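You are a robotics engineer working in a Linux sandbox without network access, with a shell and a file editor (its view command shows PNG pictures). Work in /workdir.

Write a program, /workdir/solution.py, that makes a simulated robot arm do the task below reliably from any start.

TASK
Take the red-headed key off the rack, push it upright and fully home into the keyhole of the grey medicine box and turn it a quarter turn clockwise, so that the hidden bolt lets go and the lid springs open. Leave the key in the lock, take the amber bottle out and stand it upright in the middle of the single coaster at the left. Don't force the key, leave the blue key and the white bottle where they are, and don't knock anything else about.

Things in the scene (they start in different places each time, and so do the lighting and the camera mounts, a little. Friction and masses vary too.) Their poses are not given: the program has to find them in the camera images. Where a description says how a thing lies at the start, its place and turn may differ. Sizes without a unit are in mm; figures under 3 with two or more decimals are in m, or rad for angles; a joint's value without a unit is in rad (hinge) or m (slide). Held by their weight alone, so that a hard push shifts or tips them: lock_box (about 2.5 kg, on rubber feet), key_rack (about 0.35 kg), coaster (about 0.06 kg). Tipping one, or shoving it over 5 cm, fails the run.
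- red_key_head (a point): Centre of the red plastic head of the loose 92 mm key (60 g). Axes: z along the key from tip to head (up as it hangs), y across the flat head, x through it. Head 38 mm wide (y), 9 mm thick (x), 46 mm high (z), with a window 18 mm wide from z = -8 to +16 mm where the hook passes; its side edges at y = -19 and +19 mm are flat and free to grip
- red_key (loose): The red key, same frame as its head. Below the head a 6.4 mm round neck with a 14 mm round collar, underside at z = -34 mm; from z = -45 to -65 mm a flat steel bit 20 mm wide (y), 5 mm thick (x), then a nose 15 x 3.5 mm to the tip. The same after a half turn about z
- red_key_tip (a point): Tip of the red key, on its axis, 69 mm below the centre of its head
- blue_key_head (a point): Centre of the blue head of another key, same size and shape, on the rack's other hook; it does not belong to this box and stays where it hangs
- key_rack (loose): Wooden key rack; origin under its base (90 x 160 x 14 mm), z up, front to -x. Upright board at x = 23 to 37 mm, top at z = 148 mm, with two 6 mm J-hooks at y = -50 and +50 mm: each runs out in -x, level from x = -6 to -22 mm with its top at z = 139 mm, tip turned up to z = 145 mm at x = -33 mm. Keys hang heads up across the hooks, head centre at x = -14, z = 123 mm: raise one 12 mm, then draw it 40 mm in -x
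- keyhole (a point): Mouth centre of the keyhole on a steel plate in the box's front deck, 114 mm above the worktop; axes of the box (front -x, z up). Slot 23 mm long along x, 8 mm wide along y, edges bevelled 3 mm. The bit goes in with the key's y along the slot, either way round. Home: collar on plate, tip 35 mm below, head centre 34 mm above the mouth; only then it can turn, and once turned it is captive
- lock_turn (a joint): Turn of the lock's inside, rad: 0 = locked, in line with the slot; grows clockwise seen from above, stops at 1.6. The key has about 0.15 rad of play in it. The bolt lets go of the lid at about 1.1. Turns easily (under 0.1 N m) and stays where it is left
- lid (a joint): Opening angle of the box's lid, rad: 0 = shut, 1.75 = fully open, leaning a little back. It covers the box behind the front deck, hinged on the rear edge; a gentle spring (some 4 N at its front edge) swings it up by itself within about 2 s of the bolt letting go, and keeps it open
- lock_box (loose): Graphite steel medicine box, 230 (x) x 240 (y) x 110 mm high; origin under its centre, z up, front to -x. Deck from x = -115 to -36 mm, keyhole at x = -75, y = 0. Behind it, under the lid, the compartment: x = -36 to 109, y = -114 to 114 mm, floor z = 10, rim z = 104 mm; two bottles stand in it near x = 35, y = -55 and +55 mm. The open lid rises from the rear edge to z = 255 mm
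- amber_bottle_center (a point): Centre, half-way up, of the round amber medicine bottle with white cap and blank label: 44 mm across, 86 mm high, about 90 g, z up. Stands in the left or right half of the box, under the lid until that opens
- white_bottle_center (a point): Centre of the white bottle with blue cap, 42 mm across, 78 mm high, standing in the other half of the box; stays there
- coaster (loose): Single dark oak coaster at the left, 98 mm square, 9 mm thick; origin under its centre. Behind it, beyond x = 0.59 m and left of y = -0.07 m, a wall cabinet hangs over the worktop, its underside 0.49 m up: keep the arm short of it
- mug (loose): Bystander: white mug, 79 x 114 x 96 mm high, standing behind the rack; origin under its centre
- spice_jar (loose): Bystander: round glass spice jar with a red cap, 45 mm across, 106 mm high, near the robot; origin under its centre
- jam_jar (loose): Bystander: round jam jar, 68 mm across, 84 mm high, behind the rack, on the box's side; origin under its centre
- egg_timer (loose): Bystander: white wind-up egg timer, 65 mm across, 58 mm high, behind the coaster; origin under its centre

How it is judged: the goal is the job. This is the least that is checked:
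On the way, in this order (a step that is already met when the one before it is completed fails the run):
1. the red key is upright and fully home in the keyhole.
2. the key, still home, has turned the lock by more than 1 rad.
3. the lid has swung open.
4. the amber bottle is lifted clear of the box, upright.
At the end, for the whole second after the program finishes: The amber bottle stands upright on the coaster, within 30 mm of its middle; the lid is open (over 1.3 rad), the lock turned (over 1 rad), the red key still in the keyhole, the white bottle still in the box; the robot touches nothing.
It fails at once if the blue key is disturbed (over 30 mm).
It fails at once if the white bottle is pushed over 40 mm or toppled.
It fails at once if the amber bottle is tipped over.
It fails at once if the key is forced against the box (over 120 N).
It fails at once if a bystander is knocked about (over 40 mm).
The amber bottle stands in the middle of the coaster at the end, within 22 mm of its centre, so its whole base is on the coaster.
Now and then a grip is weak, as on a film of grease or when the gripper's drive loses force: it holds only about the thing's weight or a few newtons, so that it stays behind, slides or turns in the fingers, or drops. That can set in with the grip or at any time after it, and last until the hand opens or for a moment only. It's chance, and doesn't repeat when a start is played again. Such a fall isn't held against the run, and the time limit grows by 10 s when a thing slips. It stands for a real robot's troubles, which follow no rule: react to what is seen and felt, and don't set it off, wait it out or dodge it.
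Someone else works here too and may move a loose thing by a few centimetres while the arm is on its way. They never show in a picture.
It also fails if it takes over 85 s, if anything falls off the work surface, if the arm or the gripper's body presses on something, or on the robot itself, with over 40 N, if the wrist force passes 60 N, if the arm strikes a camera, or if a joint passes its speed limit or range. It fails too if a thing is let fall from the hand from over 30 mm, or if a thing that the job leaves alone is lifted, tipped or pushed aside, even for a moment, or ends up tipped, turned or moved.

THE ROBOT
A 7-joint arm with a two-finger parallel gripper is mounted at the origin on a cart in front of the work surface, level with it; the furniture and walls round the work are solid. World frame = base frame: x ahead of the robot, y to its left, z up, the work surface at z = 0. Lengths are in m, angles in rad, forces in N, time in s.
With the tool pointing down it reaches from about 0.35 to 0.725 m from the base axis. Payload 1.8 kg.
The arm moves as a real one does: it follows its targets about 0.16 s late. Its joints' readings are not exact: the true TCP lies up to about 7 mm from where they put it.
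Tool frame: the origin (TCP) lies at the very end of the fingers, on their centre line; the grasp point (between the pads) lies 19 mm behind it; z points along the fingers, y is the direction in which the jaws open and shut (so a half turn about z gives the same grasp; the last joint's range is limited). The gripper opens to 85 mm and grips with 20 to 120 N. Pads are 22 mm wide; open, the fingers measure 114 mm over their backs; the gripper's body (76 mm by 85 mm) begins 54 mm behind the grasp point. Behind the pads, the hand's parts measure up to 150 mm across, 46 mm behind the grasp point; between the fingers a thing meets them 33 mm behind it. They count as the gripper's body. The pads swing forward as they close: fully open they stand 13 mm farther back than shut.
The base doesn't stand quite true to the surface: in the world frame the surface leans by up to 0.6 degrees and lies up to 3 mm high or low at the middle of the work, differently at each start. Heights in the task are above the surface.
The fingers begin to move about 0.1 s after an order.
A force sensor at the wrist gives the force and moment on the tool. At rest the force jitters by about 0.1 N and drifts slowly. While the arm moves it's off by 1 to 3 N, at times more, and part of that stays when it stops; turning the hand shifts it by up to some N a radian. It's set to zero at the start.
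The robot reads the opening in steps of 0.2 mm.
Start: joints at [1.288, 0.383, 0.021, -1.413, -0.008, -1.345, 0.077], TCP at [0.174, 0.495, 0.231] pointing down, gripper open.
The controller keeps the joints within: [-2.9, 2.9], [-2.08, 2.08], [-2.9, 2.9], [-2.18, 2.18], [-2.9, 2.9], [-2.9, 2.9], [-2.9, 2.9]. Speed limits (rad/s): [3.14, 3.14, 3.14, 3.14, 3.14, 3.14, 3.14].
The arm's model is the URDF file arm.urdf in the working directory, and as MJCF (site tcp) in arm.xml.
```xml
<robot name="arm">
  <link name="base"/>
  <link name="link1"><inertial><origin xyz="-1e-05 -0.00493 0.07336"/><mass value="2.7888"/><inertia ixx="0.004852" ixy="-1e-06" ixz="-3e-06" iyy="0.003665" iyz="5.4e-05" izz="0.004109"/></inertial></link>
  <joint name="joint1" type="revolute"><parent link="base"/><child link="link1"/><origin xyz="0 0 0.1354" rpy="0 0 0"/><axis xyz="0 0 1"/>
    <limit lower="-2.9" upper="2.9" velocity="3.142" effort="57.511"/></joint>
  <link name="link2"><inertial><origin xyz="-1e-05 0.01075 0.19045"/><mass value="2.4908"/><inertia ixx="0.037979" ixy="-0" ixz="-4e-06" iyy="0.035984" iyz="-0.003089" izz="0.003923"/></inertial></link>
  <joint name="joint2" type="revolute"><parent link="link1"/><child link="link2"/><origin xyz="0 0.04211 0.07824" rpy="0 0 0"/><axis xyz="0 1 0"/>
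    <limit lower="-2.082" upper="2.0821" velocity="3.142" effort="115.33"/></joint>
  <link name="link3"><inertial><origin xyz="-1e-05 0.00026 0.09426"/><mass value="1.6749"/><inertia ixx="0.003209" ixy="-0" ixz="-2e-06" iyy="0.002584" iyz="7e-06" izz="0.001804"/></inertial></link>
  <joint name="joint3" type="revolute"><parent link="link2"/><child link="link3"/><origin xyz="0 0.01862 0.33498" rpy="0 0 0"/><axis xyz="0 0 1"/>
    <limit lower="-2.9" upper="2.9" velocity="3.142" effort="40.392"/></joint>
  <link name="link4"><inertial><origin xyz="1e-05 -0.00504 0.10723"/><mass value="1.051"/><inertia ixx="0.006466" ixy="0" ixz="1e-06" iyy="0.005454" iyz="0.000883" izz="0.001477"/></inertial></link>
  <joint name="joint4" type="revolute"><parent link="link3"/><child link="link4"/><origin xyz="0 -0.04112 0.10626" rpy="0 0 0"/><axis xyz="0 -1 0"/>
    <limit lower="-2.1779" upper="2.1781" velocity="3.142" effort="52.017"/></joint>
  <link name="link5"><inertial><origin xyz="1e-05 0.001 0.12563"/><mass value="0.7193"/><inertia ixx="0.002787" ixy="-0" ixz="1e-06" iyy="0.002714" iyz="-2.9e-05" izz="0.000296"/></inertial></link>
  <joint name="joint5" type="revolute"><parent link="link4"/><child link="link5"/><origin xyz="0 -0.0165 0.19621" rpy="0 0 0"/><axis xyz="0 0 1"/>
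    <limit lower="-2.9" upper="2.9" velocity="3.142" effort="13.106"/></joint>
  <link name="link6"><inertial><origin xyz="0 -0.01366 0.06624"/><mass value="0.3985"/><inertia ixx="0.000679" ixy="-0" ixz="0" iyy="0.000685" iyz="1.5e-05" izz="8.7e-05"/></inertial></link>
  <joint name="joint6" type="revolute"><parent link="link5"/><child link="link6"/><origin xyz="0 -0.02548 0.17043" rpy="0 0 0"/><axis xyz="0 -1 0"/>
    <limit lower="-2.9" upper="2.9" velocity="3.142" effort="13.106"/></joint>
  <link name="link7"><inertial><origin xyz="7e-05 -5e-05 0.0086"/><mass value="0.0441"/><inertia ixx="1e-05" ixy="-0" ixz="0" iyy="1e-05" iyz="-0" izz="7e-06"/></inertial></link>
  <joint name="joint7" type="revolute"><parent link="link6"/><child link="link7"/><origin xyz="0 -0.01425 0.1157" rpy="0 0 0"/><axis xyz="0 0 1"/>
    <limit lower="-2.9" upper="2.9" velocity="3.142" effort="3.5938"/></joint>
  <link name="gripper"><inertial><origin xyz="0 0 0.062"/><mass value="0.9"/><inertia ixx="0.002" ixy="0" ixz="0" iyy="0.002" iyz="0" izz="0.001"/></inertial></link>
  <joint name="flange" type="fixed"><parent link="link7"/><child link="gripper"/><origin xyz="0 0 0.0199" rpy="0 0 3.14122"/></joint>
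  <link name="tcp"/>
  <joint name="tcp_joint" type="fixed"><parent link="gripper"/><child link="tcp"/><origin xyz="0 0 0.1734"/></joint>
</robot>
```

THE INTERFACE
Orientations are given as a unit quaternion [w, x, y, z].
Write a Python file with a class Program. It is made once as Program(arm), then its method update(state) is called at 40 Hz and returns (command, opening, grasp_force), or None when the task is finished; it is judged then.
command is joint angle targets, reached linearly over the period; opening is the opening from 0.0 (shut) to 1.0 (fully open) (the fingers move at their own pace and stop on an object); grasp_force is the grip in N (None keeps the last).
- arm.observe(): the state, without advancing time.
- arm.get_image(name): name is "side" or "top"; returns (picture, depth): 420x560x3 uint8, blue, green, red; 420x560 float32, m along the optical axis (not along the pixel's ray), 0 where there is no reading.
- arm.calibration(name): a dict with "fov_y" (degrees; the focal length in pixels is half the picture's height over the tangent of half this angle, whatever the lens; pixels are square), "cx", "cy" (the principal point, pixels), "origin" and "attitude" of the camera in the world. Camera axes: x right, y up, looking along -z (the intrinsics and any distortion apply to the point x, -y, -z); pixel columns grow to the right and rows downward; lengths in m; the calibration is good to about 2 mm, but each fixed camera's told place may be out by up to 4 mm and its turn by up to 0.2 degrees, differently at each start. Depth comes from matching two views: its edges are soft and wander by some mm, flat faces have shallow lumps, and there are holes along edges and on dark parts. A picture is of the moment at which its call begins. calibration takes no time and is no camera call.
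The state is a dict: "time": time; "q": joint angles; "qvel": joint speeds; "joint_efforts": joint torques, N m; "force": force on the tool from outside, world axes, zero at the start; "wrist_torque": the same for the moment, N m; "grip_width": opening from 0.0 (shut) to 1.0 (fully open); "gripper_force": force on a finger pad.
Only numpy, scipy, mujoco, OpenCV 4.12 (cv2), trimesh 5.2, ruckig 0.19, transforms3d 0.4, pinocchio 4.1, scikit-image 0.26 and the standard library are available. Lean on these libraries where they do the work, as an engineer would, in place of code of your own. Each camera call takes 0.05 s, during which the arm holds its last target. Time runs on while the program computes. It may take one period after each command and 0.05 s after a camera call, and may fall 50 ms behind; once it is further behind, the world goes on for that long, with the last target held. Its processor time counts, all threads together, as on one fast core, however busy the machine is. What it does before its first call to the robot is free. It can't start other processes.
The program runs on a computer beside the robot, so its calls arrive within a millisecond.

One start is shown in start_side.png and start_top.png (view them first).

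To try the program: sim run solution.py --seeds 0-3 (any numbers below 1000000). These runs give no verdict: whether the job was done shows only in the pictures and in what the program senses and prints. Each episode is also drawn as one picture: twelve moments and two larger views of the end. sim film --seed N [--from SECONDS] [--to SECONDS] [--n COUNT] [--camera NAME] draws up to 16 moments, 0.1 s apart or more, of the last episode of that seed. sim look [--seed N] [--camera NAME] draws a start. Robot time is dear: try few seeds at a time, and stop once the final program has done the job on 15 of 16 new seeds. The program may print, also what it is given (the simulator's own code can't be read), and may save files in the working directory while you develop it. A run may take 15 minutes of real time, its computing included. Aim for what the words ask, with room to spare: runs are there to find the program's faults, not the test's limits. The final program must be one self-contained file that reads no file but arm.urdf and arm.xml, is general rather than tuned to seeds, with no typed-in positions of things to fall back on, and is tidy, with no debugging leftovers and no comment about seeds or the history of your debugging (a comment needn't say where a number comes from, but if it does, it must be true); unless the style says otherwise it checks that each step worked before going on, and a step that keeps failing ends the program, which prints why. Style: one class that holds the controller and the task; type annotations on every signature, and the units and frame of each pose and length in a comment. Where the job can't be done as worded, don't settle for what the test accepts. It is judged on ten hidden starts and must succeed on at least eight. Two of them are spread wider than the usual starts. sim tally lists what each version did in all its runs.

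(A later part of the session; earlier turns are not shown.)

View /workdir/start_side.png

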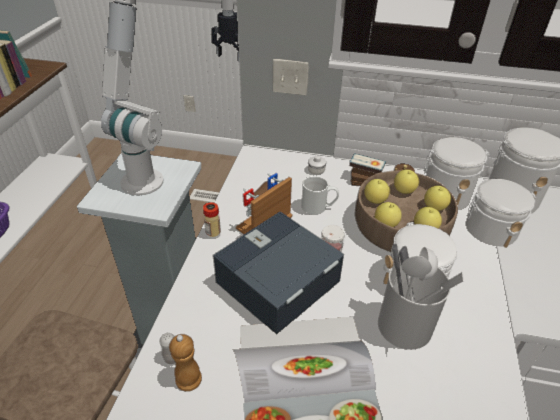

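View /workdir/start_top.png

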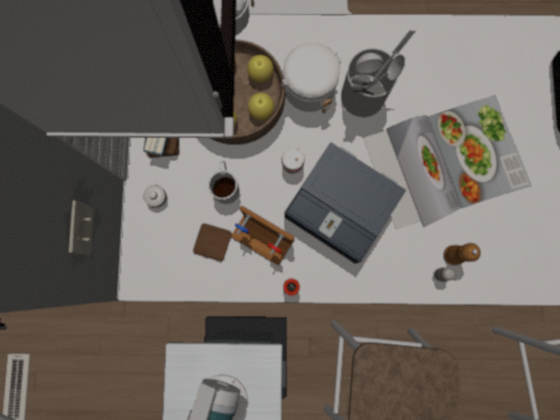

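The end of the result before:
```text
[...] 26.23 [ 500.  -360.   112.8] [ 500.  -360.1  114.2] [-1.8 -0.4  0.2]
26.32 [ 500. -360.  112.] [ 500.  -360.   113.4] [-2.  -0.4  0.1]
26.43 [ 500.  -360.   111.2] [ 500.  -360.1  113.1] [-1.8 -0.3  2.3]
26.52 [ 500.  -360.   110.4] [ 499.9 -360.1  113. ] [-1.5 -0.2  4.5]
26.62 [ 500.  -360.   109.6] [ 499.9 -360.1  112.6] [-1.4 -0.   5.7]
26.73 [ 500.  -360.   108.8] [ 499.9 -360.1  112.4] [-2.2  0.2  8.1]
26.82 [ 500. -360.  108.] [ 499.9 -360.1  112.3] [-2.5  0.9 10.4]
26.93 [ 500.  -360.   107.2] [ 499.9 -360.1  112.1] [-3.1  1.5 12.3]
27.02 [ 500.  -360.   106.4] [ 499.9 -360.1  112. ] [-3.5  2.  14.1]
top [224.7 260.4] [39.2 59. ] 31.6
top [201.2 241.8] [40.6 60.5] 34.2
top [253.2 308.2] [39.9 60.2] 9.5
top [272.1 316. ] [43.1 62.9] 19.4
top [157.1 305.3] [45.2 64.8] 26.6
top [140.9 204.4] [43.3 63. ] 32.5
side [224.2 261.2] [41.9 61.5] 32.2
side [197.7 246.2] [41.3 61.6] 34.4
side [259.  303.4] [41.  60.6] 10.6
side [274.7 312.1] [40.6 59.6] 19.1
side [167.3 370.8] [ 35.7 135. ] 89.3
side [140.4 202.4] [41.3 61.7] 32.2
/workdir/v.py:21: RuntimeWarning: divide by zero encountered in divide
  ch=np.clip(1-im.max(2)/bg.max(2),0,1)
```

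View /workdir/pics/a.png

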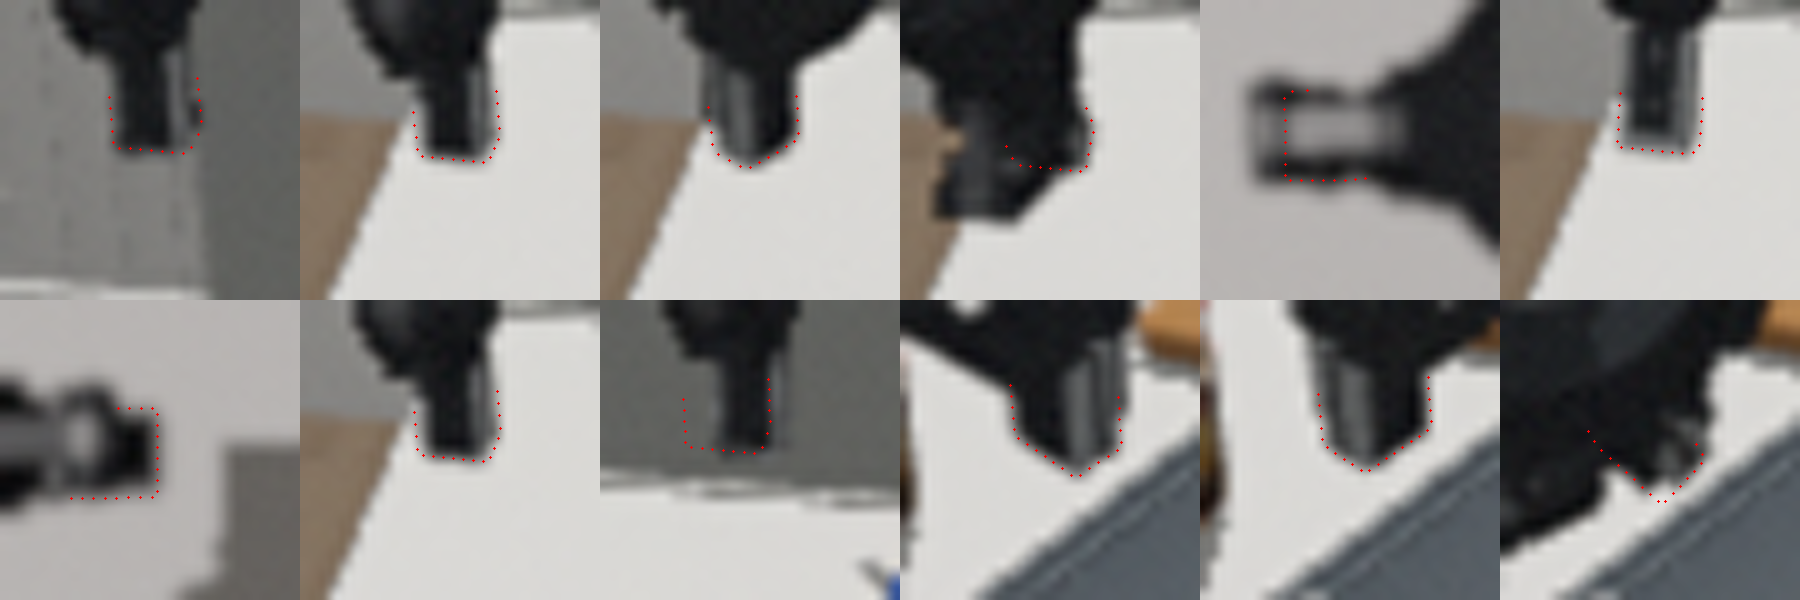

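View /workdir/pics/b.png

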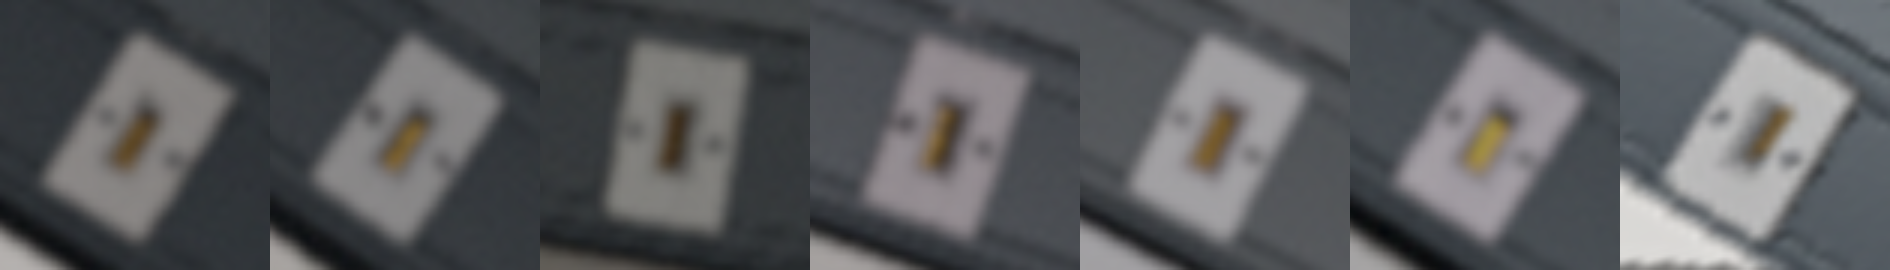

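```bash
cd /workdir; cat > solution.py <<'E'
"""Unlock the medicine box with the red key and stand the amber bottle on the coaster."""
import itertools
from collections.abc import Callable, Generator
from typing import Any

import cv2
import mujoco
import numpy as np
from scipy.spatial.transform import Rotation

Array = np.ndarray
Steps = Generator[None, None, Any]

PERIOD = 0.025
FULL_OPENING = 0.085
KEY_WIDTH = 0.038
KEY_TIP = 0.069
KEY_HOME = 0.034
KEY_HANGING = 0.123
MOUTH = 0.114
BOX_TOP = 0.110
BOTTLE_HEIGHT = 0.086
LOOKOUT = np.array([0.30, 0.02, 0.27, 0.0, 0.0, 0.0])
SHOW_FINGERS = np.array([0.39, -0.07, 0.19, 0.0, 0.0, -0.6])
ZERO6 = np.zeros(6)


def cuboid(x, y, z):
    return np.array(list(itertools.product(x, y, z)), float) / 1000


def attitude(pose):
    return Rotation.from_euler("ZYX", pose[3:]).as_matrix()


def place(pose, points):
    return pose[:3] + np.asarray(points) @ attitude(pose).T


def local(pose, points):
    return (points - pose[:3]) @ attitude(pose)


def flat_pose(xy, z, yaw):
    return np.array([xy[0], xy[1], z, yaw, 0.0, 0.0])


def raised(pose, dz):
    return pose + [0, 0, dz, 0, 0, 0]


def nearest(angle, to, period=np.pi):
    return angle - period * round((angle - to) / period)


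BOX = cuboid((-40, 190), (-120, 120), (-110, -4))
PLATE = cuboid((-30, 30), (-20, 20), (0,))
RACK = np.vstack([cuboid((-45, 45), (-80, 80), (0, 14)), cuboid((23, 37), (-80, 80), (148,))])
HEAD = cuboid((-4.5, 4.5), (-19, 19), (-23, 23))
FINGERTIPS = cuboid((-10.5, 10.5), (-7.5, 7.5), (0, 16))


class Program:
    def __init__(self, arm):
        self.model = mujoco.MjModel.from_xml_path("arm.xml")
        self.data = mujoco.MjData(self.model)
        self.arm = arm
        self.state = arm.observe()
        self.joints = self.state["q"].copy()
        self.cameras = {name: self._camera(arm.calibration(name)) for name in ("top", "side")}
        self.bench_turn = np.eye(3)
        self.bench_shift = np.zeros(3)
        self.target = self._hand()
        self.opening = FULL_OPENING
        self.grip = 40.0
        self.script = self._job()

    def update(self, state):
        self.state = state
        try:
            next(self.script)
        except StopIteration:
            return None
        except RuntimeError as reason:
            print(f"Stopped at {state['time']:.1f} s: {reason}")
            return None
        return self._track(), self.opening / FULL_OPENING, self.grip

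    def dbg(self, *a, **k):
        pass

    # ---- control
    def _forward(self, joints):
        self.data.qpos[:] = joints
        mujoco.mj_kinematics(self.model, self.data)
        return self.data.site_xpos[0].copy(), self.data.site_xmat[0].reshape(3, 3) * [1, -1, -1]

    def _hand(self):
        position, turn = self._forward(self.state["q"])
        angles = Rotation.from_matrix(self.bench_turn.T @ turn).as_euler("ZYX")
        return np.r_[self.bench_turn.T @ (position - self.bench_shift), angles]

    def _track(self):
        goal = self.bench_turn @ self.target[:3] + self.bench_shift
        goal_turn = self.bench_turn @ attitude(self.target)
        joints, jacobian = self.joints.copy(), np.zeros((6, 7))
        for _ in range(3):
            position, turn = self._forward(joints)
            mujoco.mj_comPos(self.model, self.data)
            mujoco.mj_jacSite(self.model, self.data, jacobian[:3], jacobian[3:], 0)
            error = np.r_[goal - position, Rotation.from_matrix(goal_turn @ turn.T).as_rotvec()]
            inverse = jacobian.T @ np.linalg.inv(jacobian @ jacobian.T + 1e-5 * np.eye(6))
            posture = -0.1 * joints[2] * np.eye(7)[2]
            joints += posture + inverse @ (error - jacobian @ posture)
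        step = np.clip(joints, *(0.985 * self.model.jnt_range.T)) - self.joints
        self.joints = self.joints + step / max(1.0, np.abs(step).max() / (2.3 * PERIOD))
        return self.joints

    def _wait(self, seconds):
        for _ in range(round(seconds / PERIOD)):
            yield

    def _move(self, *poses, speed=0.3, until=None):
        origin = self.target.copy()
        legs = np.diff([origin, *poses], axis=0)
        lengths = np.linalg.norm(legs[:, :3], axis=1)
        spans = np.max([lengths / speed, np.sqrt(lengths / 0.35), np.linalg.norm(legs[:, 3:], axis=1) / 1.1], axis=0) + 0.1
        starts = np.r_[0, np.cumsum(spans[:-1] - 0.45 * np.minimum(spans[:-1], spans[1:]))]
        for time in np.arange(PERIOD, starts[-1] + spans[-1] + PERIOD, PERIOD):
            if until and until():
                return False
            phase = np.clip((time - starts) / spans, 0, 1)
            self.target = origin + (phase**3 * (10 - 15 * phase + 6 * phase**2)) @ legs
            yield
        return True

    def _tare(self):
        yield from self._wait(0.25)
        readings = []
        for _ in range(5):
            readings.append(np.r_[self.state["force"], self.state["wrist_torque"]])
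            yield
        self.zero = np.mean(readings, axis=0)

    def _load(self):
        return np.r_[self.state["force"], self.state["wrist_torque"]] - self.zero

    def _width(self):
        return self.state["grip_width"] * FULL_OPENING

    def _jaws(self, opening, grip=40.0):
        self.opening, self.grip = opening, grip
        widths = []
        for _ in range(80):
            widths.append(self._width())
            if len(widths) > 12 and np.ptp(widths[-6:]) < 0.0003:
                break
            yield

    def _yield_sideways(self):
        force = self._load()[:2]
        self.target[:2] += 0.0015 * PERIOD * (force - np.clip(force, -2.0, 2.0))

    def _press(self, floor, force, speed=0.03):
        pressed = 0
        for _ in range(240):
            push = self._load()[2]
            pressed = pressed + 1 if push > 0.7 * force else 0
            if pressed > 8:
                return True
            if self.target[2] < floor:
                break
            self.target[2] -= PERIOD * speed * np.clip(1 - push / force, -1, 1)
            self._yield_sideways()
            yield
        return False

    # ---- vision
    @staticmethod
    def _camera(told):
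        focal = 210 / np.tan(np.radians(told["fov_y"]) / 2)
        centre = np.array([told["cx"], told["cy"]])
        pixels = np.dstack(np.meshgrid(np.arange(560), np.arange(420)))
        turn = Rotation.from_quat(told["attitude"], scalar_first=True).as_matrix() * [1, -1, -1]
        rays = np.dstack([(pixels - centre) / focal, np.ones((420, 560))]).astype(np.float32)
        return {"focal": focal, "centre": centre, "turn": turn, "origin": np.array(told["origin"]), "rays": rays}

    def _look(self, name, frames=2):
        shots = [self.arm.get_image(name) for _ in range(frames)]
        depths = np.array([depth for _, depth in shots])
        view = self.cameras[name]
        view["image"] = np.mean([image for image, _ in shots], axis=0, dtype=np.float32)
        view["depth"] = np.where(depths.min(0) > 0, depths.mean(0), np.float32("nan"))
        self._unproject(view)
        return view

    @staticmethod
    def _unproject(view):
        view["cloud"] = (view["rays"] * view["depth"][..., None]) @ view["turn"].T.astype(np.float32) + view["origin"].astype(np.float32)

    @staticmethod
    def _project(view, points):
        seen = (points - view["origin"]) @ view["turn"]
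        return seen[..., :2] / seen[..., 2:] * view["focal"] + view["centre"]

    @staticmethod
    def _at_height(view, pixels, z):
        slopes = (pixels - view["centre"]) / view["focal"]
        rays = slopes @ view["turn"][:, :2].T + view["turn"][:, 2]
        return view["origin"] + rays * (z - view["origin"][2]) / rays[..., 2:]

    @staticmethod
    def _redness(view):
        blue, green, red = cv2.split(view["image"])
        return np.clip(np.minimum(red - 2 * green + blue, red - blue), 0, None)

    @staticmethod
    def _woodness(view):
        blue, green, red = cv2.split(view["image"])
        return np.clip(np.minimum(red - green, 2 * (green - blue)) / (red + 10), 0, 0.4)

    def _blobs(self, view, mask, z, least):
        count, labels, stats, _ = cv2.connectedComponentsWithStats(mask.astype(np.uint8))
        return [self._at_height(view, np.argwhere(labels == i)[:, ::-1], z)
                for i in range(1, count) if stats[i, cv2.CC_STAT_AREA] >= least]

    @staticmethod
    def _rectangle(points):
        centre, size, angle = cv2.minAreaRect((1000 * points[:, :2]).astype(np.float32))
        yaw = np.radians(angle) + (np.pi / 2 if size[0] > size[1] else 0)
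        return np.array(centre) / 1000, np.sort(size) / 1000, nearest(yaw, 0)

    def _best_rectangle(self, blobs, size, slack, what):
        found = [(*self._rectangle(blob), blob) for blob in blobs]
        found = [each for each in found if np.abs(each[1] - size).max() < slack]
        if not found:
            raise RuntimeError(f"can't see the {what}")
        return min(found, key=lambda each: np.abs(each[1] - size).sum())

    def _snap(self, view, channel, corners, reach, hidden=None):
        pixels = self._project(view, corners)
        hull = cv2.convexHull(pixels.astype(np.float32), returnPoints=False).ravel()
        points, normals = [], []
        for a, b in zip(hull, np.roll(hull, -1)):
            if hidden is not None and hidden[a] and hidden[b]:
                continue
            edge = pixels[b] - pixels[a]
            length = np.linalg.norm(edge)
            count = int(np.clip(length, 1, 16))
            points.append(pixels[a] + np.outer((np.arange(count) + 0.5) / count, edge))
            normals.append(np.tile([edge[1], -edge[0]], (count, 1)) / length)
        points, normals = np.vstack(points), np.vstack(normals)
        shift = np.zeros(2)
        for span, step in ((reach, 0.5), (0.5, 0.1)):
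            ticks = np.arange(-span, span + step / 2, step)
            shifts = shift + np.dstack(np.meshgrid(ticks, ticks)).reshape(-1, 1, 2)
            inside, outside = (cv2.remap(channel, (points + side * normals + shifts).astype(np.float32), None, cv2.INTER_CUBIC)
                               for side in (-0.7, 0.7))
            scores = (inside - outside).mean(1)
            shift = shifts[scores.argmax(), 0]
        return shift, scores.max()

    def _fit(self, view, channel, shape, pose, reach=3.0, swing=0.0):
        fits = []
        for yaw in np.linspace(-swing, swing, 17) if swing else [0.0]:
            turned = pose + [0, 0, 0, yaw, 0, 0]
            fits.append((*self._snap(view, channel, place(turned, shape), reach), turned))
        shift, score, best = max(fits, key=lambda fit: fit[1])
        best[:3] = self._at_height(view, self._project(view, best[:3]) + shift, best[2])
        return best, score

    def _level(self):
        turns, feet = [], []
        for name in self.cameras:
            view = self._look(name, 3)
            points = view["cloud"][::2, ::2].reshape(-1, 3).astype(float)
            points = points[(np.abs(points - [0.55, -0.2, 0]) < [0.27, 0.48, 0.025]).all(1)]
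            rows = np.c_[points[:, :2] - [0.45, -0.1], np.ones(len(points))]
            plane = np.array([0, 0, np.median(points[:, 2])])
            for band in (0.01, 0.005, 0.004, 0.003, 0.003):
                on = np.abs(rows @ plane - points[:, 2]) < band
                plane = np.linalg.lstsq(rows[on], points[on, 2], rcond=None)[0]
            turn = Rotation.from_rotvec([plane[1], -plane[0], 0])
            foot = np.array([0.45, -0.1, plane[2]]) - turn.apply([0.45, -0.1, 0])
            view["origin"] = turn.inv().apply(view["origin"] - foot)
            view["turn"] = turn.inv().as_matrix() @ view["turn"]
            view["empty"] = view["image"]
            self._unproject(view)
            turns.append(turn)
            feet.append(foot)
        self.bench_turn = Rotation.concatenate(turns).mean().as_matrix()
        self.bench_shift = np.mean(feet, axis=0)
        self.target = self._hand()

    def _find_keyhole(self):
        view = self.cameras["top"]
        value = view["image"].max(2)
        level = np.abs(view["cloud"][..., 2] - BOX_TOP) < 0.012
        level = cv2.morphologyEx(level.astype(np.uint8), cv2.MORPH_CLOSE, np.ones((3, 3)))
        level = cv2.morphologyEx(level, cv2.MORPH_OPEN, np.ones((7, 7)))
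        centre, _, yaw, _ = self._best_rectangle(self._blobs(view, level, BOX_TOP, 3000), (0.23, 0.24), 0.03, "box")
        guesses = [flat_pose(place(flat_pose(centre, 0, turn), [-0.075, 0, 0]), MOUTH, turn)
                   for turn in nearest(yaw, 0, np.pi / 2) + np.pi / 2 * np.arange(-1, 2)]
        keyhole, _ = max((self._fit(view, value, PLATE, guess, 5.0) for guess in guesses), key=lambda fit: fit[1])
        body, _ = self._fit(view, -value, BOX, keyhole, 2.0, 0.06)
        self.dbg("box", body - keyhole)
        keyhole[3] = body[3]
        return self._fit(view, value, PLATE, keyhole)[0]

    def _register(self):
        self.keyhole = self._find_keyhole()
        side = self.cameras["side"]
        seen, score = self._fit(side, side["image"].max(2), PLATE, self.keyhole, 8.0)
        self.dbg("register", seen - self.keyhole, score)
        side["origin"] = side["origin"] + (self.keyhole - seen)[:3]
        self._unproject(side)

    def _find_rack(self):
        view = self.cameras["top"]
        wood = self._woodness(view)
        board = (wood > 0.2) & (np.abs(view["cloud"][..., 2] - 0.145) < 0.02)
        board = cv2.morphologyEx(board.astype(np.uint8), cv2.MORPH_CLOSE, np.ones((7, 7)))
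        centre, _, yaw, _ = self._best_rectangle(self._blobs(view, board, 0.148, 80), (0.014, 0.16), 0.035, "key rack")
        guess = flat_pose(place(flat_pose(centre, 0, yaw), [-0.03, 0, 0]), 0, yaw)
        return self._fit(view, wood, RACK, guess, 5.0, 0.12)[0]

    def _find_hanging_key(self):
        view = self.cameras["top"]
        red = self._redness(view)
        hooks = [flat_pose(place(self.rack, [-0.014, y, 0]), KEY_HANGING, self.rack[3]) for y in (-0.05, 0.05)]
        key, score = max((self._fit(view, red, HEAD, hook, 4.0) for hook in hooks), key=lambda fit: fit[1])
        self.dbg("key on rack", local(self.rack, key[:3]), score)
        return key if score > 12 else None

    def _find_coaster(self):
        view = self.cameras["top"]
        mask = (self._woodness(view) > 0.15) & (np.abs(view["cloud"][..., 2] - 0.009) < 0.012)
        mask = cv2.morphologyEx(mask.astype(np.uint8), cv2.MORPH_CLOSE, np.ones((3, 3)))
        rack = cv2.convexHull(self._project(view, place(self.rack, RACK * 1.05)).round().astype(np.int32))
        mask = cv2.morphologyEx(cv2.fillConvexPoly(mask, rack, 0), cv2.MORPH_OPEN, np.ones((5, 5)))
        centre, size, yaw, _ = self._best_rectangle(self._blobs(view, mask, 0.009, 500), (0.098, 0.098), 0.025, "coaster")
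        self.dbg("coaster", centre, size)
        return flat_pose(centre, 0.009, yaw)

    def _shift_hand(self, error):
        self.bench_shift = self.bench_shift - self.bench_turn @ error
        self.target[:3] += error

    def _calibrate_hand(self):
        yield from self._move(SHOW_FINGERS)
        yield from self._wait(0.45)
        hand = self._hand()
        across, offsets = [], []
        for name in self.cameras:
            view = self._look(name)
            shade = np.clip(1 - view["image"].max(2) / (view["empty"].max(2) + 1), 0, 1)
            shift, score = self._snap(view, shade, place(hand, FINGERTIPS), 7.0, FINGERTIPS[:, 2] > 0)
            ray = self._at_height(view, self._project(view, hand[:3]) + shift, 0) - view["origin"]
            across.append(np.eye(3) - np.outer(ray, ray) / (ray @ ray))
            offsets.append(across[-1] @ (view["origin"] - hand[:3]))
            self.dbg("tips", name, shift, score)
        error = np.linalg.lstsq(np.vstack(across), np.hstack(offsets), rcond=None)[0]
        self.dbg("hand error", error, np.vstack(across) @ error - np.hstack(offsets), shot="cal")
        self._shift_hand(error)

    def _job(self):
        self._level()
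        self._register()
        self.opening = 0.0
        yield from self._move(flat_pose((0.10, 0.24), 0.32, 1.0), LOOKOUT)
        yield from self._calibrate_hand()
        self.opening = 0.064
        yield from self._move(LOOKOUT)
        yield from self._wait(0.2)
        self._look("top")
        self.rack = self._find_rack()
        key = self._find_hanging_key()
        self.keyhole = self._find_keyhole()
        self.dbg("rack", self.rack, "keyhole", self.keyhole, shot="look")
        grasp = raised(key, -0.014)
        yield from self._move(raised(grasp, 0.075))
        yield from self._tare()
        self.dbg("hover", shot="hover")
        yield from self._move(grasp, speed=0.1)
        yield from self._wait(0.2)
        yield from self._jaws(0, 80)
        self.dbg("grip", self._width(), self._load(), shot="grip")
        up = raised(grasp, 0.012)
        yield from self._move(up)
        out = flat_pose(place(up, [-0.045, 0, 0]), up[2], up[3])
        yield from self._move(out, speed=0.06)
        self.dbg("out", self._width(), self._load())
        home = raised(self.keyhole, KEY_HOME - 0.014) + [0, 0, 0, np.pi / 2, 0, 0]
        yield from self._move(raised(out, 0.11), raised(home, 0.10))
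        yield from self._tare()
        self.dbg("high", shot="high")
        yield from self._move(raised(home, 0.045))
        yield from self._tare()
        view = self._look("side")
        head = raised(self._hand(), 0.014)
        seen, score = self._fit(view, self._redness(view), HEAD, head, 5.0)
        self.dbg("over", seen - head, score, shot="over")
        yield from self._press(home[2] - 0.012, 14.0)
        self.dbg("pressed", self._hand() - home, self._load(), shot="home")
        if self._hand()[2] - home[2] > 0.005:
            raise RuntimeError("missed")
        self.target[2] += 0.002
        for angle in np.linspace(0, np.pi, 80):
            self.target[3] = home[3] - 0.81 * (1 - np.cos(angle))
            self._yield_sideways()
            if abs(self._load()[5]) > 0.8:
                break
            yield
        yield from self._wait(0.3)
        self.dbg("turned", self._hand() - home, self._load(), shot="turned")
        yield from self._jaws(0.064)
        yield from self._move(raised(self.target, 0.11), LOOKOUT)
        yield from self._wait(0.3)
        self.dbg("end", shot="open")
E
cat > devtail.py <<'E'

import pickle, os
np.set_printoptions(precision=4, suppress=True, linewidth=200)
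_P = Program
class Program(_P):
    def __init__(s, arm):
        s.tag = "%04d" % (int(arm.calibration('top')['origin'][0]*1e7) % 10000); s.n = 0; s.log = []; s.dump=[]
        print('tag', s.tag); super().__init__(arm)
    def dbg(s, *a, shot=None):
        print("%.1f" % s.state['time'], *[round(float(x),4) if isinstance(x,(float,np.floating)) else x for x in a])
        if shot:
            d = {n: s.arm.get_image(n) for n in s.cameras}
            d['cams'] = {n: {k: c[k] for k in ('focal','centre','turn','origin')} for n, c in s.cameras.items()}
            d['hand'] = s._hand(); d['vars'] = {k: v.copy() for k, v in vars(s).items() if isinstance(v, np.ndarray)}
            s.dump.append((f'out/{s.tag}_{s.n:02d}_{shot}.pkl', d)); s.n += 1
    def update(s, st):
        try: r = super().update(st)
        except Exception:
            import traceback; traceback.print_exc(); r=None
        s.log.append(np.r_[st['time'], s.target, s._hand(), st['force'], st['wrist_torque'], st['grip_width']*85, st['gripper_force'], st['q']])
        if r is None:
            np.save(f'out/{s.tag}_log.npy', s.log)
            for f,d in s.dump: pickle.dump(d, open(f,'wb'))
        return r
E
mkdir -p out; cat > off.py <<'E'
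import pickle,numpy as np,time,solution as S
np.set_printoptions(precision=4, suppress=True, linewidth=200)
class A:
    def __init__(s,d): s.d=d; s.i=0
    def observe(s): return s.d['state']
    def calibration(s,n): return s.d[n+'_cal']
    def get_image(s,n): s.i+=1; return s.d[n][s.i%4]
for k in range(6):
    p=S.Program(A(pickle.load(open(f'data/s{k}.pkl','rb')))); p.dbg=print; t=time.process_time()
    p._level(); p._register(); p.rack=p._find_rack(); p._find_hanging_key(); p._find_coaster(); print(p.rack,p.keyhole,time.process_time()-t,'\n')
E
python3 off.py
```

```text
box [ 0.0005 -0.0013  0.     -0.0075  0.      0.    ]
register [-0.0004  0.0007  0.      0.      0.      0.    ] 66.4703
key on rack [-0.0121 -0.0486  0.123 ] 37.791565
coaster [0.4608 0.2073] [0.086  0.0881]
[ 0.4658  0.0025  0.     -0.1934  0.      0.    ] [ 0.4401 -0.3238  0.114  -0.5556  0.      0.    ] 0.19158083500000012 

box [ 0.0003 -0.0013  0.      0.      0.      0.    ]
register [-0.0027 -0.0008  0.      0.      0.      0.    ] 72.673256
key on rack [-0.0151  0.0445  0.123 ] 32.34406
coaster [0.4171 0.1999] [0.0859 0.088 ]
[ 0.4609 -0.0459  0.      0.1973  0.      0.    ] [ 0.4581 -0.3004  0.114  -0.5884  0.      0.    ] 0.19023956799999997 

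box [ 0.0005 -0.      0.      0.      0.      0.    ]
register [ 0.0048 -0.0051  0.      0.      0.      0.    ] 71.528244
key on rack [-0.0131  0.0463  0.123 ] 37.36866
coaster [0.4666 0.154 ] [0.0863 0.0868]
[ 0.446  -0.027   0.      0.1659  0.      0.    ] [ 0.3906 -0.3532  0.114  -0.1726  0.      0.    ] 0.18819098600000017 

box [ 0.001  -0.0005  0.      0.0075  0.      0.    ]
register [0.002  0.0056 0.     0.     0.     0.    ] 73.64114
key on rack [-0.0141  0.046   0.123 ] 35.46621
coaster [0.415  0.1957] [0.0866 0.0881]
[ 0.4874  0.0249  0.     -0.2384  0.      0.    ] [ 0.3848 -0.3721  0.114  -0.3331  0.      0.    ] 0.19478825600000005 

box [ 0.0013  0.0002  0.     -0.0075  0.      0.    ]
register [-0.0009 -0.0009  0.      0.      0.      0.    ] 85.432144
key on rack [-0.0128  0.0449  0.123 ] 37.6457
coaster [0.4251 0.1926] [0.0871 0.0876]
[ 0.4524 -0.0007  0.     -0.158   0.      0.    ] [ 0.3947 -0.2565  0.114  -0.4748  0.      0.    ] 0.18819004500000025 

box [ 0.0008 -0.0005  0.      0.0075  0.      0.    ]
register [ 0.0023 -0.0023  0.      0.      0.      0.    ] 65.59879
key on rack [-0.0133 -0.0494  0.123 ] 42.851307
coaster [0.4042 0.1934] [0.0872 0.0881]
[ 0.4718  0.0095  0.     -0.1466  0.      0.    ] [ 0.4953 -0.2414  0.114  -0.5624  0.      0.    ] 0.18927909299999968
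```

```bash
cd /workdir; cat >> off.py <<'E'
    import cv2
    v=p.cameras['top']; key=p._find_hanging_key(); u0,v0=p._project(v,p.rack[:3]).astype(int)-[45,35]
    a=cv2.resize((v['image'][v0:v0+65,u0:u0+85]*1.4).clip(0,255).astype('u1'),None,fx=7,fy=7,interpolation=cv2.INTER_CUBIC)
    for P in(S.place(p.rack,S.RACK),S.place(key,S.HEAD)):
        for q in p._project(v,P): cv2.circle(a,tuple(((q-[u0,v0]+.5)*7).astype(int)),2,(0,255,0),-1)
    O=globals().get('O',[])+[a]
cv2.imwrite('pics/a.png',np.vstack([np.hstack(O[:3]),np.hstack(O[3:])]))
E
python3 off.py >/dev/null
```

View /workdir/pics/a.png

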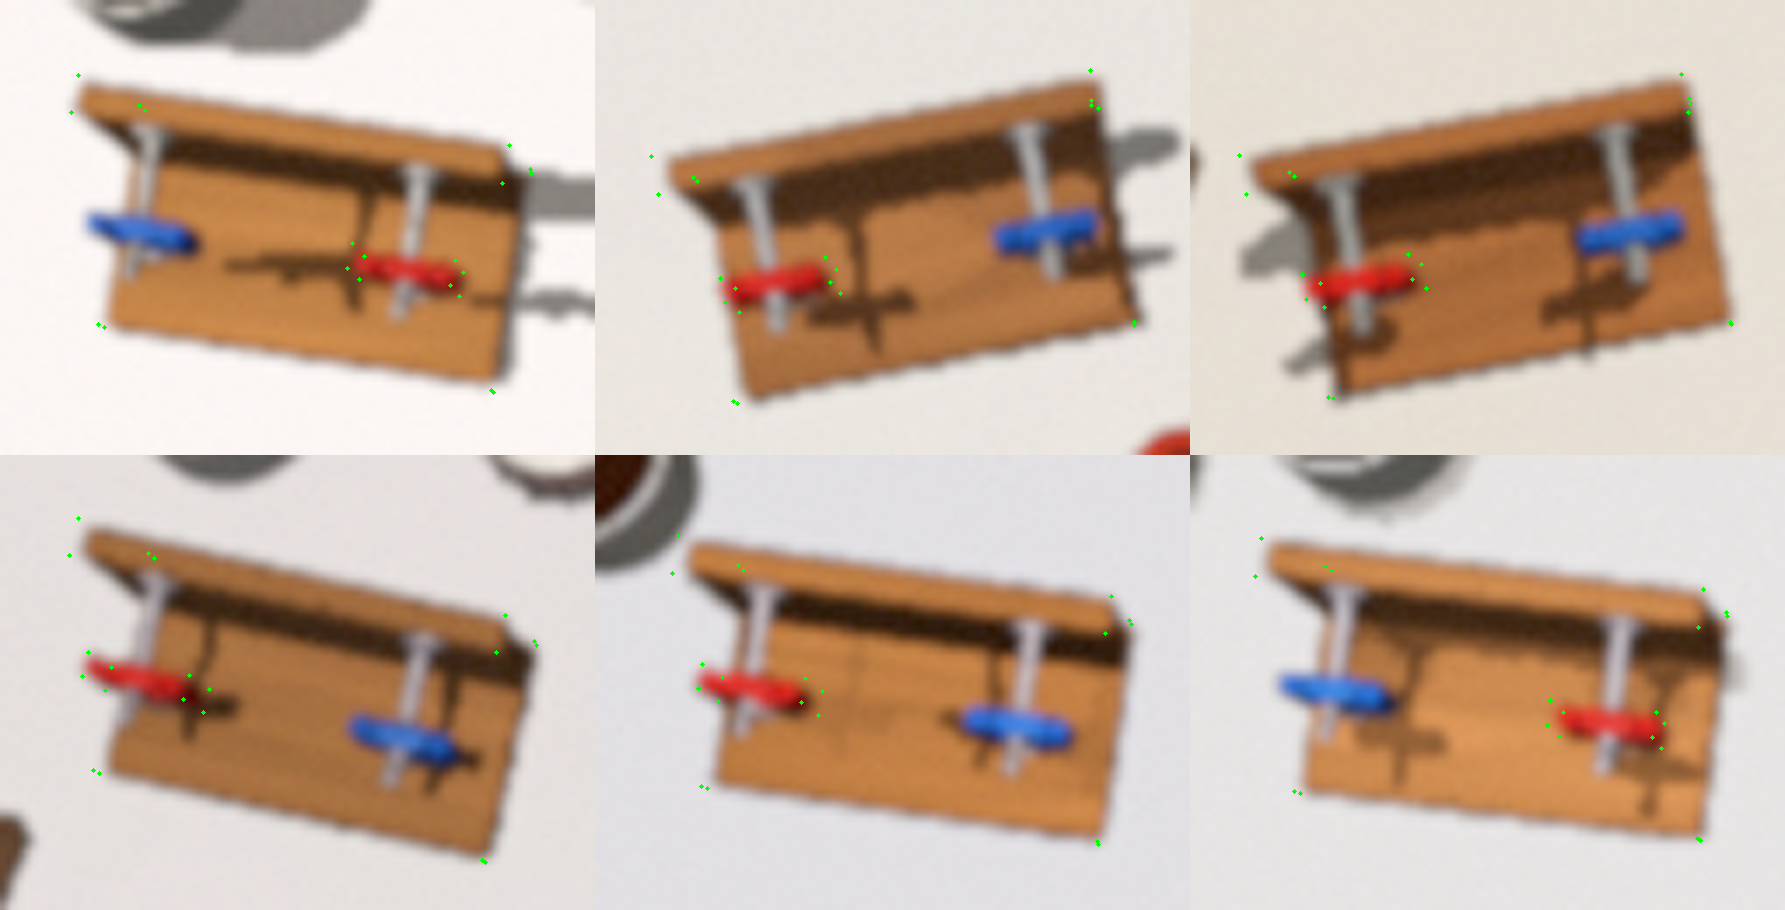

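```bash
cd /workdir; python3 - <<'E'
s=open('solution.py').read()
s=s.replace('''return self._fit(view, wood, RACK, guess, 5.0, 0.12)[0]''','''return self._fit(view, view["image"][..., 2] - view["image"][..., 0], RACK, guess, 5.0, 0.12)[0]''')
s=s.replace('''        hooks = [flat_pose(place(self.rack, [-0.014, y, 0]), KEY_HANGING, self.rack[3]) for y in (-0.05, 0.05)]
        key, score = max((self._fit(view, red, HEAD, hook, 4.0) for hook in hooks), key=lambda fit: fit[1])
''','''        hooks = [flat_pose(place(self.rack, [-0.014, y, 0]), KEY_HANGING, self.rack[3]) for y in (-0.05, 0.05)]
        key, score = max((self._fit(view, red, HEAD_TOP, hook, 5.0) for hook in hooks), key=lambda fit: fit[1])
''')
s=s.replace('FINGERTIPS =','HEAD_TOP = cuboid((-4, 4), (-18, 18), (20,))\nFINGERTIPS =',1)
open('solution.py','w').write(s)
E
python3 off.py | grep -A2 'key on'; cat > r.sh <<'E'
cat solution.py devtail.py $2 > dev.py; sim run dev.py --seeds $1
E
sh r.sh 0-2
```

```text
key on rack [-0.0162 -0.0511  0.123 ] 59.585163
coaster [0.4608 0.2073] [0.086  0.0881]
[ 0.4676  0.0033  0.     -0.1784  0.      0.    ] [ 0.4401 -0.3238  0.114  -0.5556  0.      0.    ] 0.15130932499999994 
--
key on rack [-0.0162 -0.0511  0.123 ] 59.585163
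box [ 0.0003 -0.0013  0.      0.      0.      0.    ]
register [-0.0027 -0.0008  0.      0.      0.      0.    ] 72.673256
key on rack [-0.0167  0.0456  0.123 ] 57.67555
coaster [0.4171 0.1999] [0.0859 0.088 ]
[ 0.4617 -0.0453  0.      0.1973  0.      0.    ] [ 0.4581 -0.3004  0.114  -0.5884  0.      0.    ] 0.173828549 
--
key on rack [-0.0167  0.0456  0.123 ] 57.67555
box [ 0.0005 -0.      0.      0.      0.      0.    ]
register [ 0.0048 -0.0051  0.      0.      0.      0.    ] 71.528244
key on rack [-0.0152  0.0464  0.123 ] 58.206776
coaster [0.4666 0.154 ] [0.0863 0.0868]
[ 0.4466 -0.0267  0.      0.1659  0.      0.    ] [ 0.3906 -0.3532  0.114  -0.1726  0.      0.    ] 0.14055824500000003 
--
key on rack [-0.0152  0.0464  0.123 ] 58.206776
box [ 0.001  -0.0005  0.      0.0075  0.      0.    ]
register [0.002  0.0056 0.     0.     0.     0.    ] 73.64114
key on rack [-0.0168  0.0461  0.123 ] 56.238293
coaster [0.415  0.1957] [0.0866 0.0881]
[ 0.4894  0.0249  0.     -0.2384  0.      0.    ] [ 0.3848 -0.3721  0.114  -0.3331  0.      0.    ] 0.14226523699999993 
--
key on rack [-0.0168  0.0461  0.123 ] 56.238293
box [ 0.0013  0.0002  0.     -0.0075  0.      0.    ]
register [-0.0009 -0.0009  0.      0.      0.      0.    ] 85.432144
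key on rack [-0.0163  0.0462  0.123 ] 63.383503
coaster [0.4251 0.1926] [0.0871 0.0876]
[ 0.4536 -0.0013  0.     -0.173   0.      0.    ] [ 0.3947 -0.2565  0.114  -0.4748  0.      0.    ] 0.132874618 
--
key on rack [-0.0163  0.0462  0.123 ] 63.383503
box [ 0.0008 -0.0005  0.      0.0075  0.      0.    ]
register [ 0.0023 -0.0023  0.      0.      0.      0.    ] 65.59879
key on rack [-0.0136 -0.053   0.123 ] 62.90376
coaster [0.4042 0.1934] [0.0872 0.0881]
[ 0.4719  0.01    0.     -0.1616  0.      0.    ] [ 0.4953 -0.2414  0.114  -0.5624  0.      0.    ] 0.13884101699999984 
--
key on rack [-0.0136 -0.053   0.123 ] 62.90376
seed 0: ran (20.02 s)
  peaks (forces smoothed over 0.04 s; joint_speed as a share of its limit): {'wrist_N': 20.2, 'joint_speed': 0.7}
  printed:
    tag 1278
    0.0 box [ 0.0005 -0.0015  0.      0.015   0.      0.    ]
    0.0 register [-0.0027 -0.0008  0.      0.      0.      0.    ] 72.8003
    3.2 tips top [-1.9 -1. ] 0.1703
    3.2 tips side [ 0.8 -0.3] 0.3728
    3.2 hand error [ 0.0019  0.0045 -0.0018] [-0.0006 -0.0002 -0.      0.0006  0.0002  0.    ]
    4.5 key on rack [-0.0166  0.0461  0.123 ] 58.1284
    4.5 box [ 0.0005 -0.001   0.      0.0075  0.      0.    ]
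    4.5 rack [ 0.4618 -0.046   0.      0.1961  0.      0.    ] keyhole [ 0.458  -0.3005  0.114  -0.5906  0.      0.    ]
    5.9 hover
    7.5 grip 0.0365 [-0.046   0.522   3.8012  0.1018  0.0179  0.0057]
    8.7 out 0.0365 [-0.3186 -0.3004 -0.5089  0.0065  0.0238 -0.0079]
    10.5 high
    11.5 over [ 0.0035 -0.0002  0.      0.      0.      0.    ] 25.6652
    13.7 pressed [-0.0003 -0.0014  0.001   0.0041  0.0064 -0.0035] [-4.3482  2.9112 18.8848  0.638   0.9299  0.0187]
    16.1 turned [-0.0014 -0.0006  0.001  -1.604  -0.0001 -0.0114] [-3.429  -1.4201 18.8292  0.6693  1.3003  0.0545]
    18.6 end
seed 1: ran (14.2 s)
  peaks (forces smoothed over 0.04 s; joint_speed as a share of its limit): {'wrist_N': 15.01, 'joint_speed': 0.73}
  printed:
    tag 7034
    0.0 box [ 0.0005 -0.      0.      0.      0.      0.    ]
    0.0 register [ 0.0049 -0.0055 -0.      0.      0.      0.    ] 71.6304
    3.2 tips top [-3.9  2.1] 0.3273
    3.2 tips side [ 1.  -2.7] 0.2384
    3.2 hand error [-0.0022  0.0102  0.0015] [ 0.0027  0.0008  0.0002 -0.0027 -0.0008 -0.0002]
    4.5 key on rack [-0.0155  0.0461  0.123 ] 59.5522
    4.5 box [0.0005 0.0002 0.     0.     0.     0.    ]
    4.5 rack [ 0.4466 -0.0267  0.      0.1616  0.      0.    ] keyhole [ 0.3908 -0.3533  0.114  -0.1714  0.      0.    ]
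    5.8 hover
    7.4 grip 0.0367 [ 0.138  -0.081   4.2159  0.0705  0.0102  0.0026]
    8.7 out 0.0367 [-0.2473 -0.3248 -0.8683  0.0048  0.0213  0.0137]
    10.7 high
    11.7 over [ 0.003   0.0009 -0.      0.      0.      0.    ] 33.6558
    12.8 pressed [ 0.0003 -0.0004  0.0306  0.0061  0.0069  0.0008] [-1.4395  1.7386 15.3452  0.3953  0.2289  0.0263]
    Stopped at 12.8 s: missed
seed 2: ran (20.1 s)
  peaks (forces smoothed over 0.04 s; joint_speed as a share of its limit): {'wrist_N': 18.46, 'joint_speed': 0.73}
  printed:
    tag 1500
    0.0 box [ 0.0005 -0.0016  0.     -0.0075  0.      0.    ]
    0.0 register [-0.0004  0.0007  0.      0.      0.      0.    ] 66.3586
    3.2 tips top [-2.3 -1.4] 0.3919
    3.2 tips side [ 0.9 -0.7] 0.3905
    3.2 hand error [ 0.0025  0.0052 -0.0007] [-0.0011 -0.0004 -0.0001  0.0011  0.0004  0.0001]
    4.5 key on rack [-0.0157 -0.0511  0.123 ] 61.3265
    4.5 box [ 0.0007 -0.0016  0.      0.      0.      0.    ]
    4.5 rack [ 0.4671  0.0037  0.     -0.1785  0.      0.    ] keyhole [ 0.4402 -0.3238  0.114  -0.5566  0.      0.    ]
    5.9 hover
    7.5 grip 0.0367 [-0.2464  0.6285  3.4519  0.0824 -0.0243 -0.0089]
    8.7 out 0.0367 [ 0.7847  0.218  -1.7001  0.0069  0.018  -0.001 ]
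    10.7 high
    11.6 over [ 0.0042 -0.003   0.      0.      0.      0.    ] 27.0155
    13.8 pressed [-0.0006 -0.001   0.0014  0.0024  0.005  -0.0013] [-3.0584  2.6115 18.7081  0.5999  0.6513  0.0053]
    16.1 turned [-0.002  -0.0006  0.0014 -1.6076  0.0004 -0.0104] [-3.1914  1.5075 17.26    0.3678  0.4427  0.086 ]
    18.7 end
seed 0 drawn, picture: /workdir/pics/film_11_0.png
seed 1 drawn, picture: /workdir/pics/film_11_1.png
seed 2 drawn, picture: /workdir/pics/film_11_2.png
3 run
```

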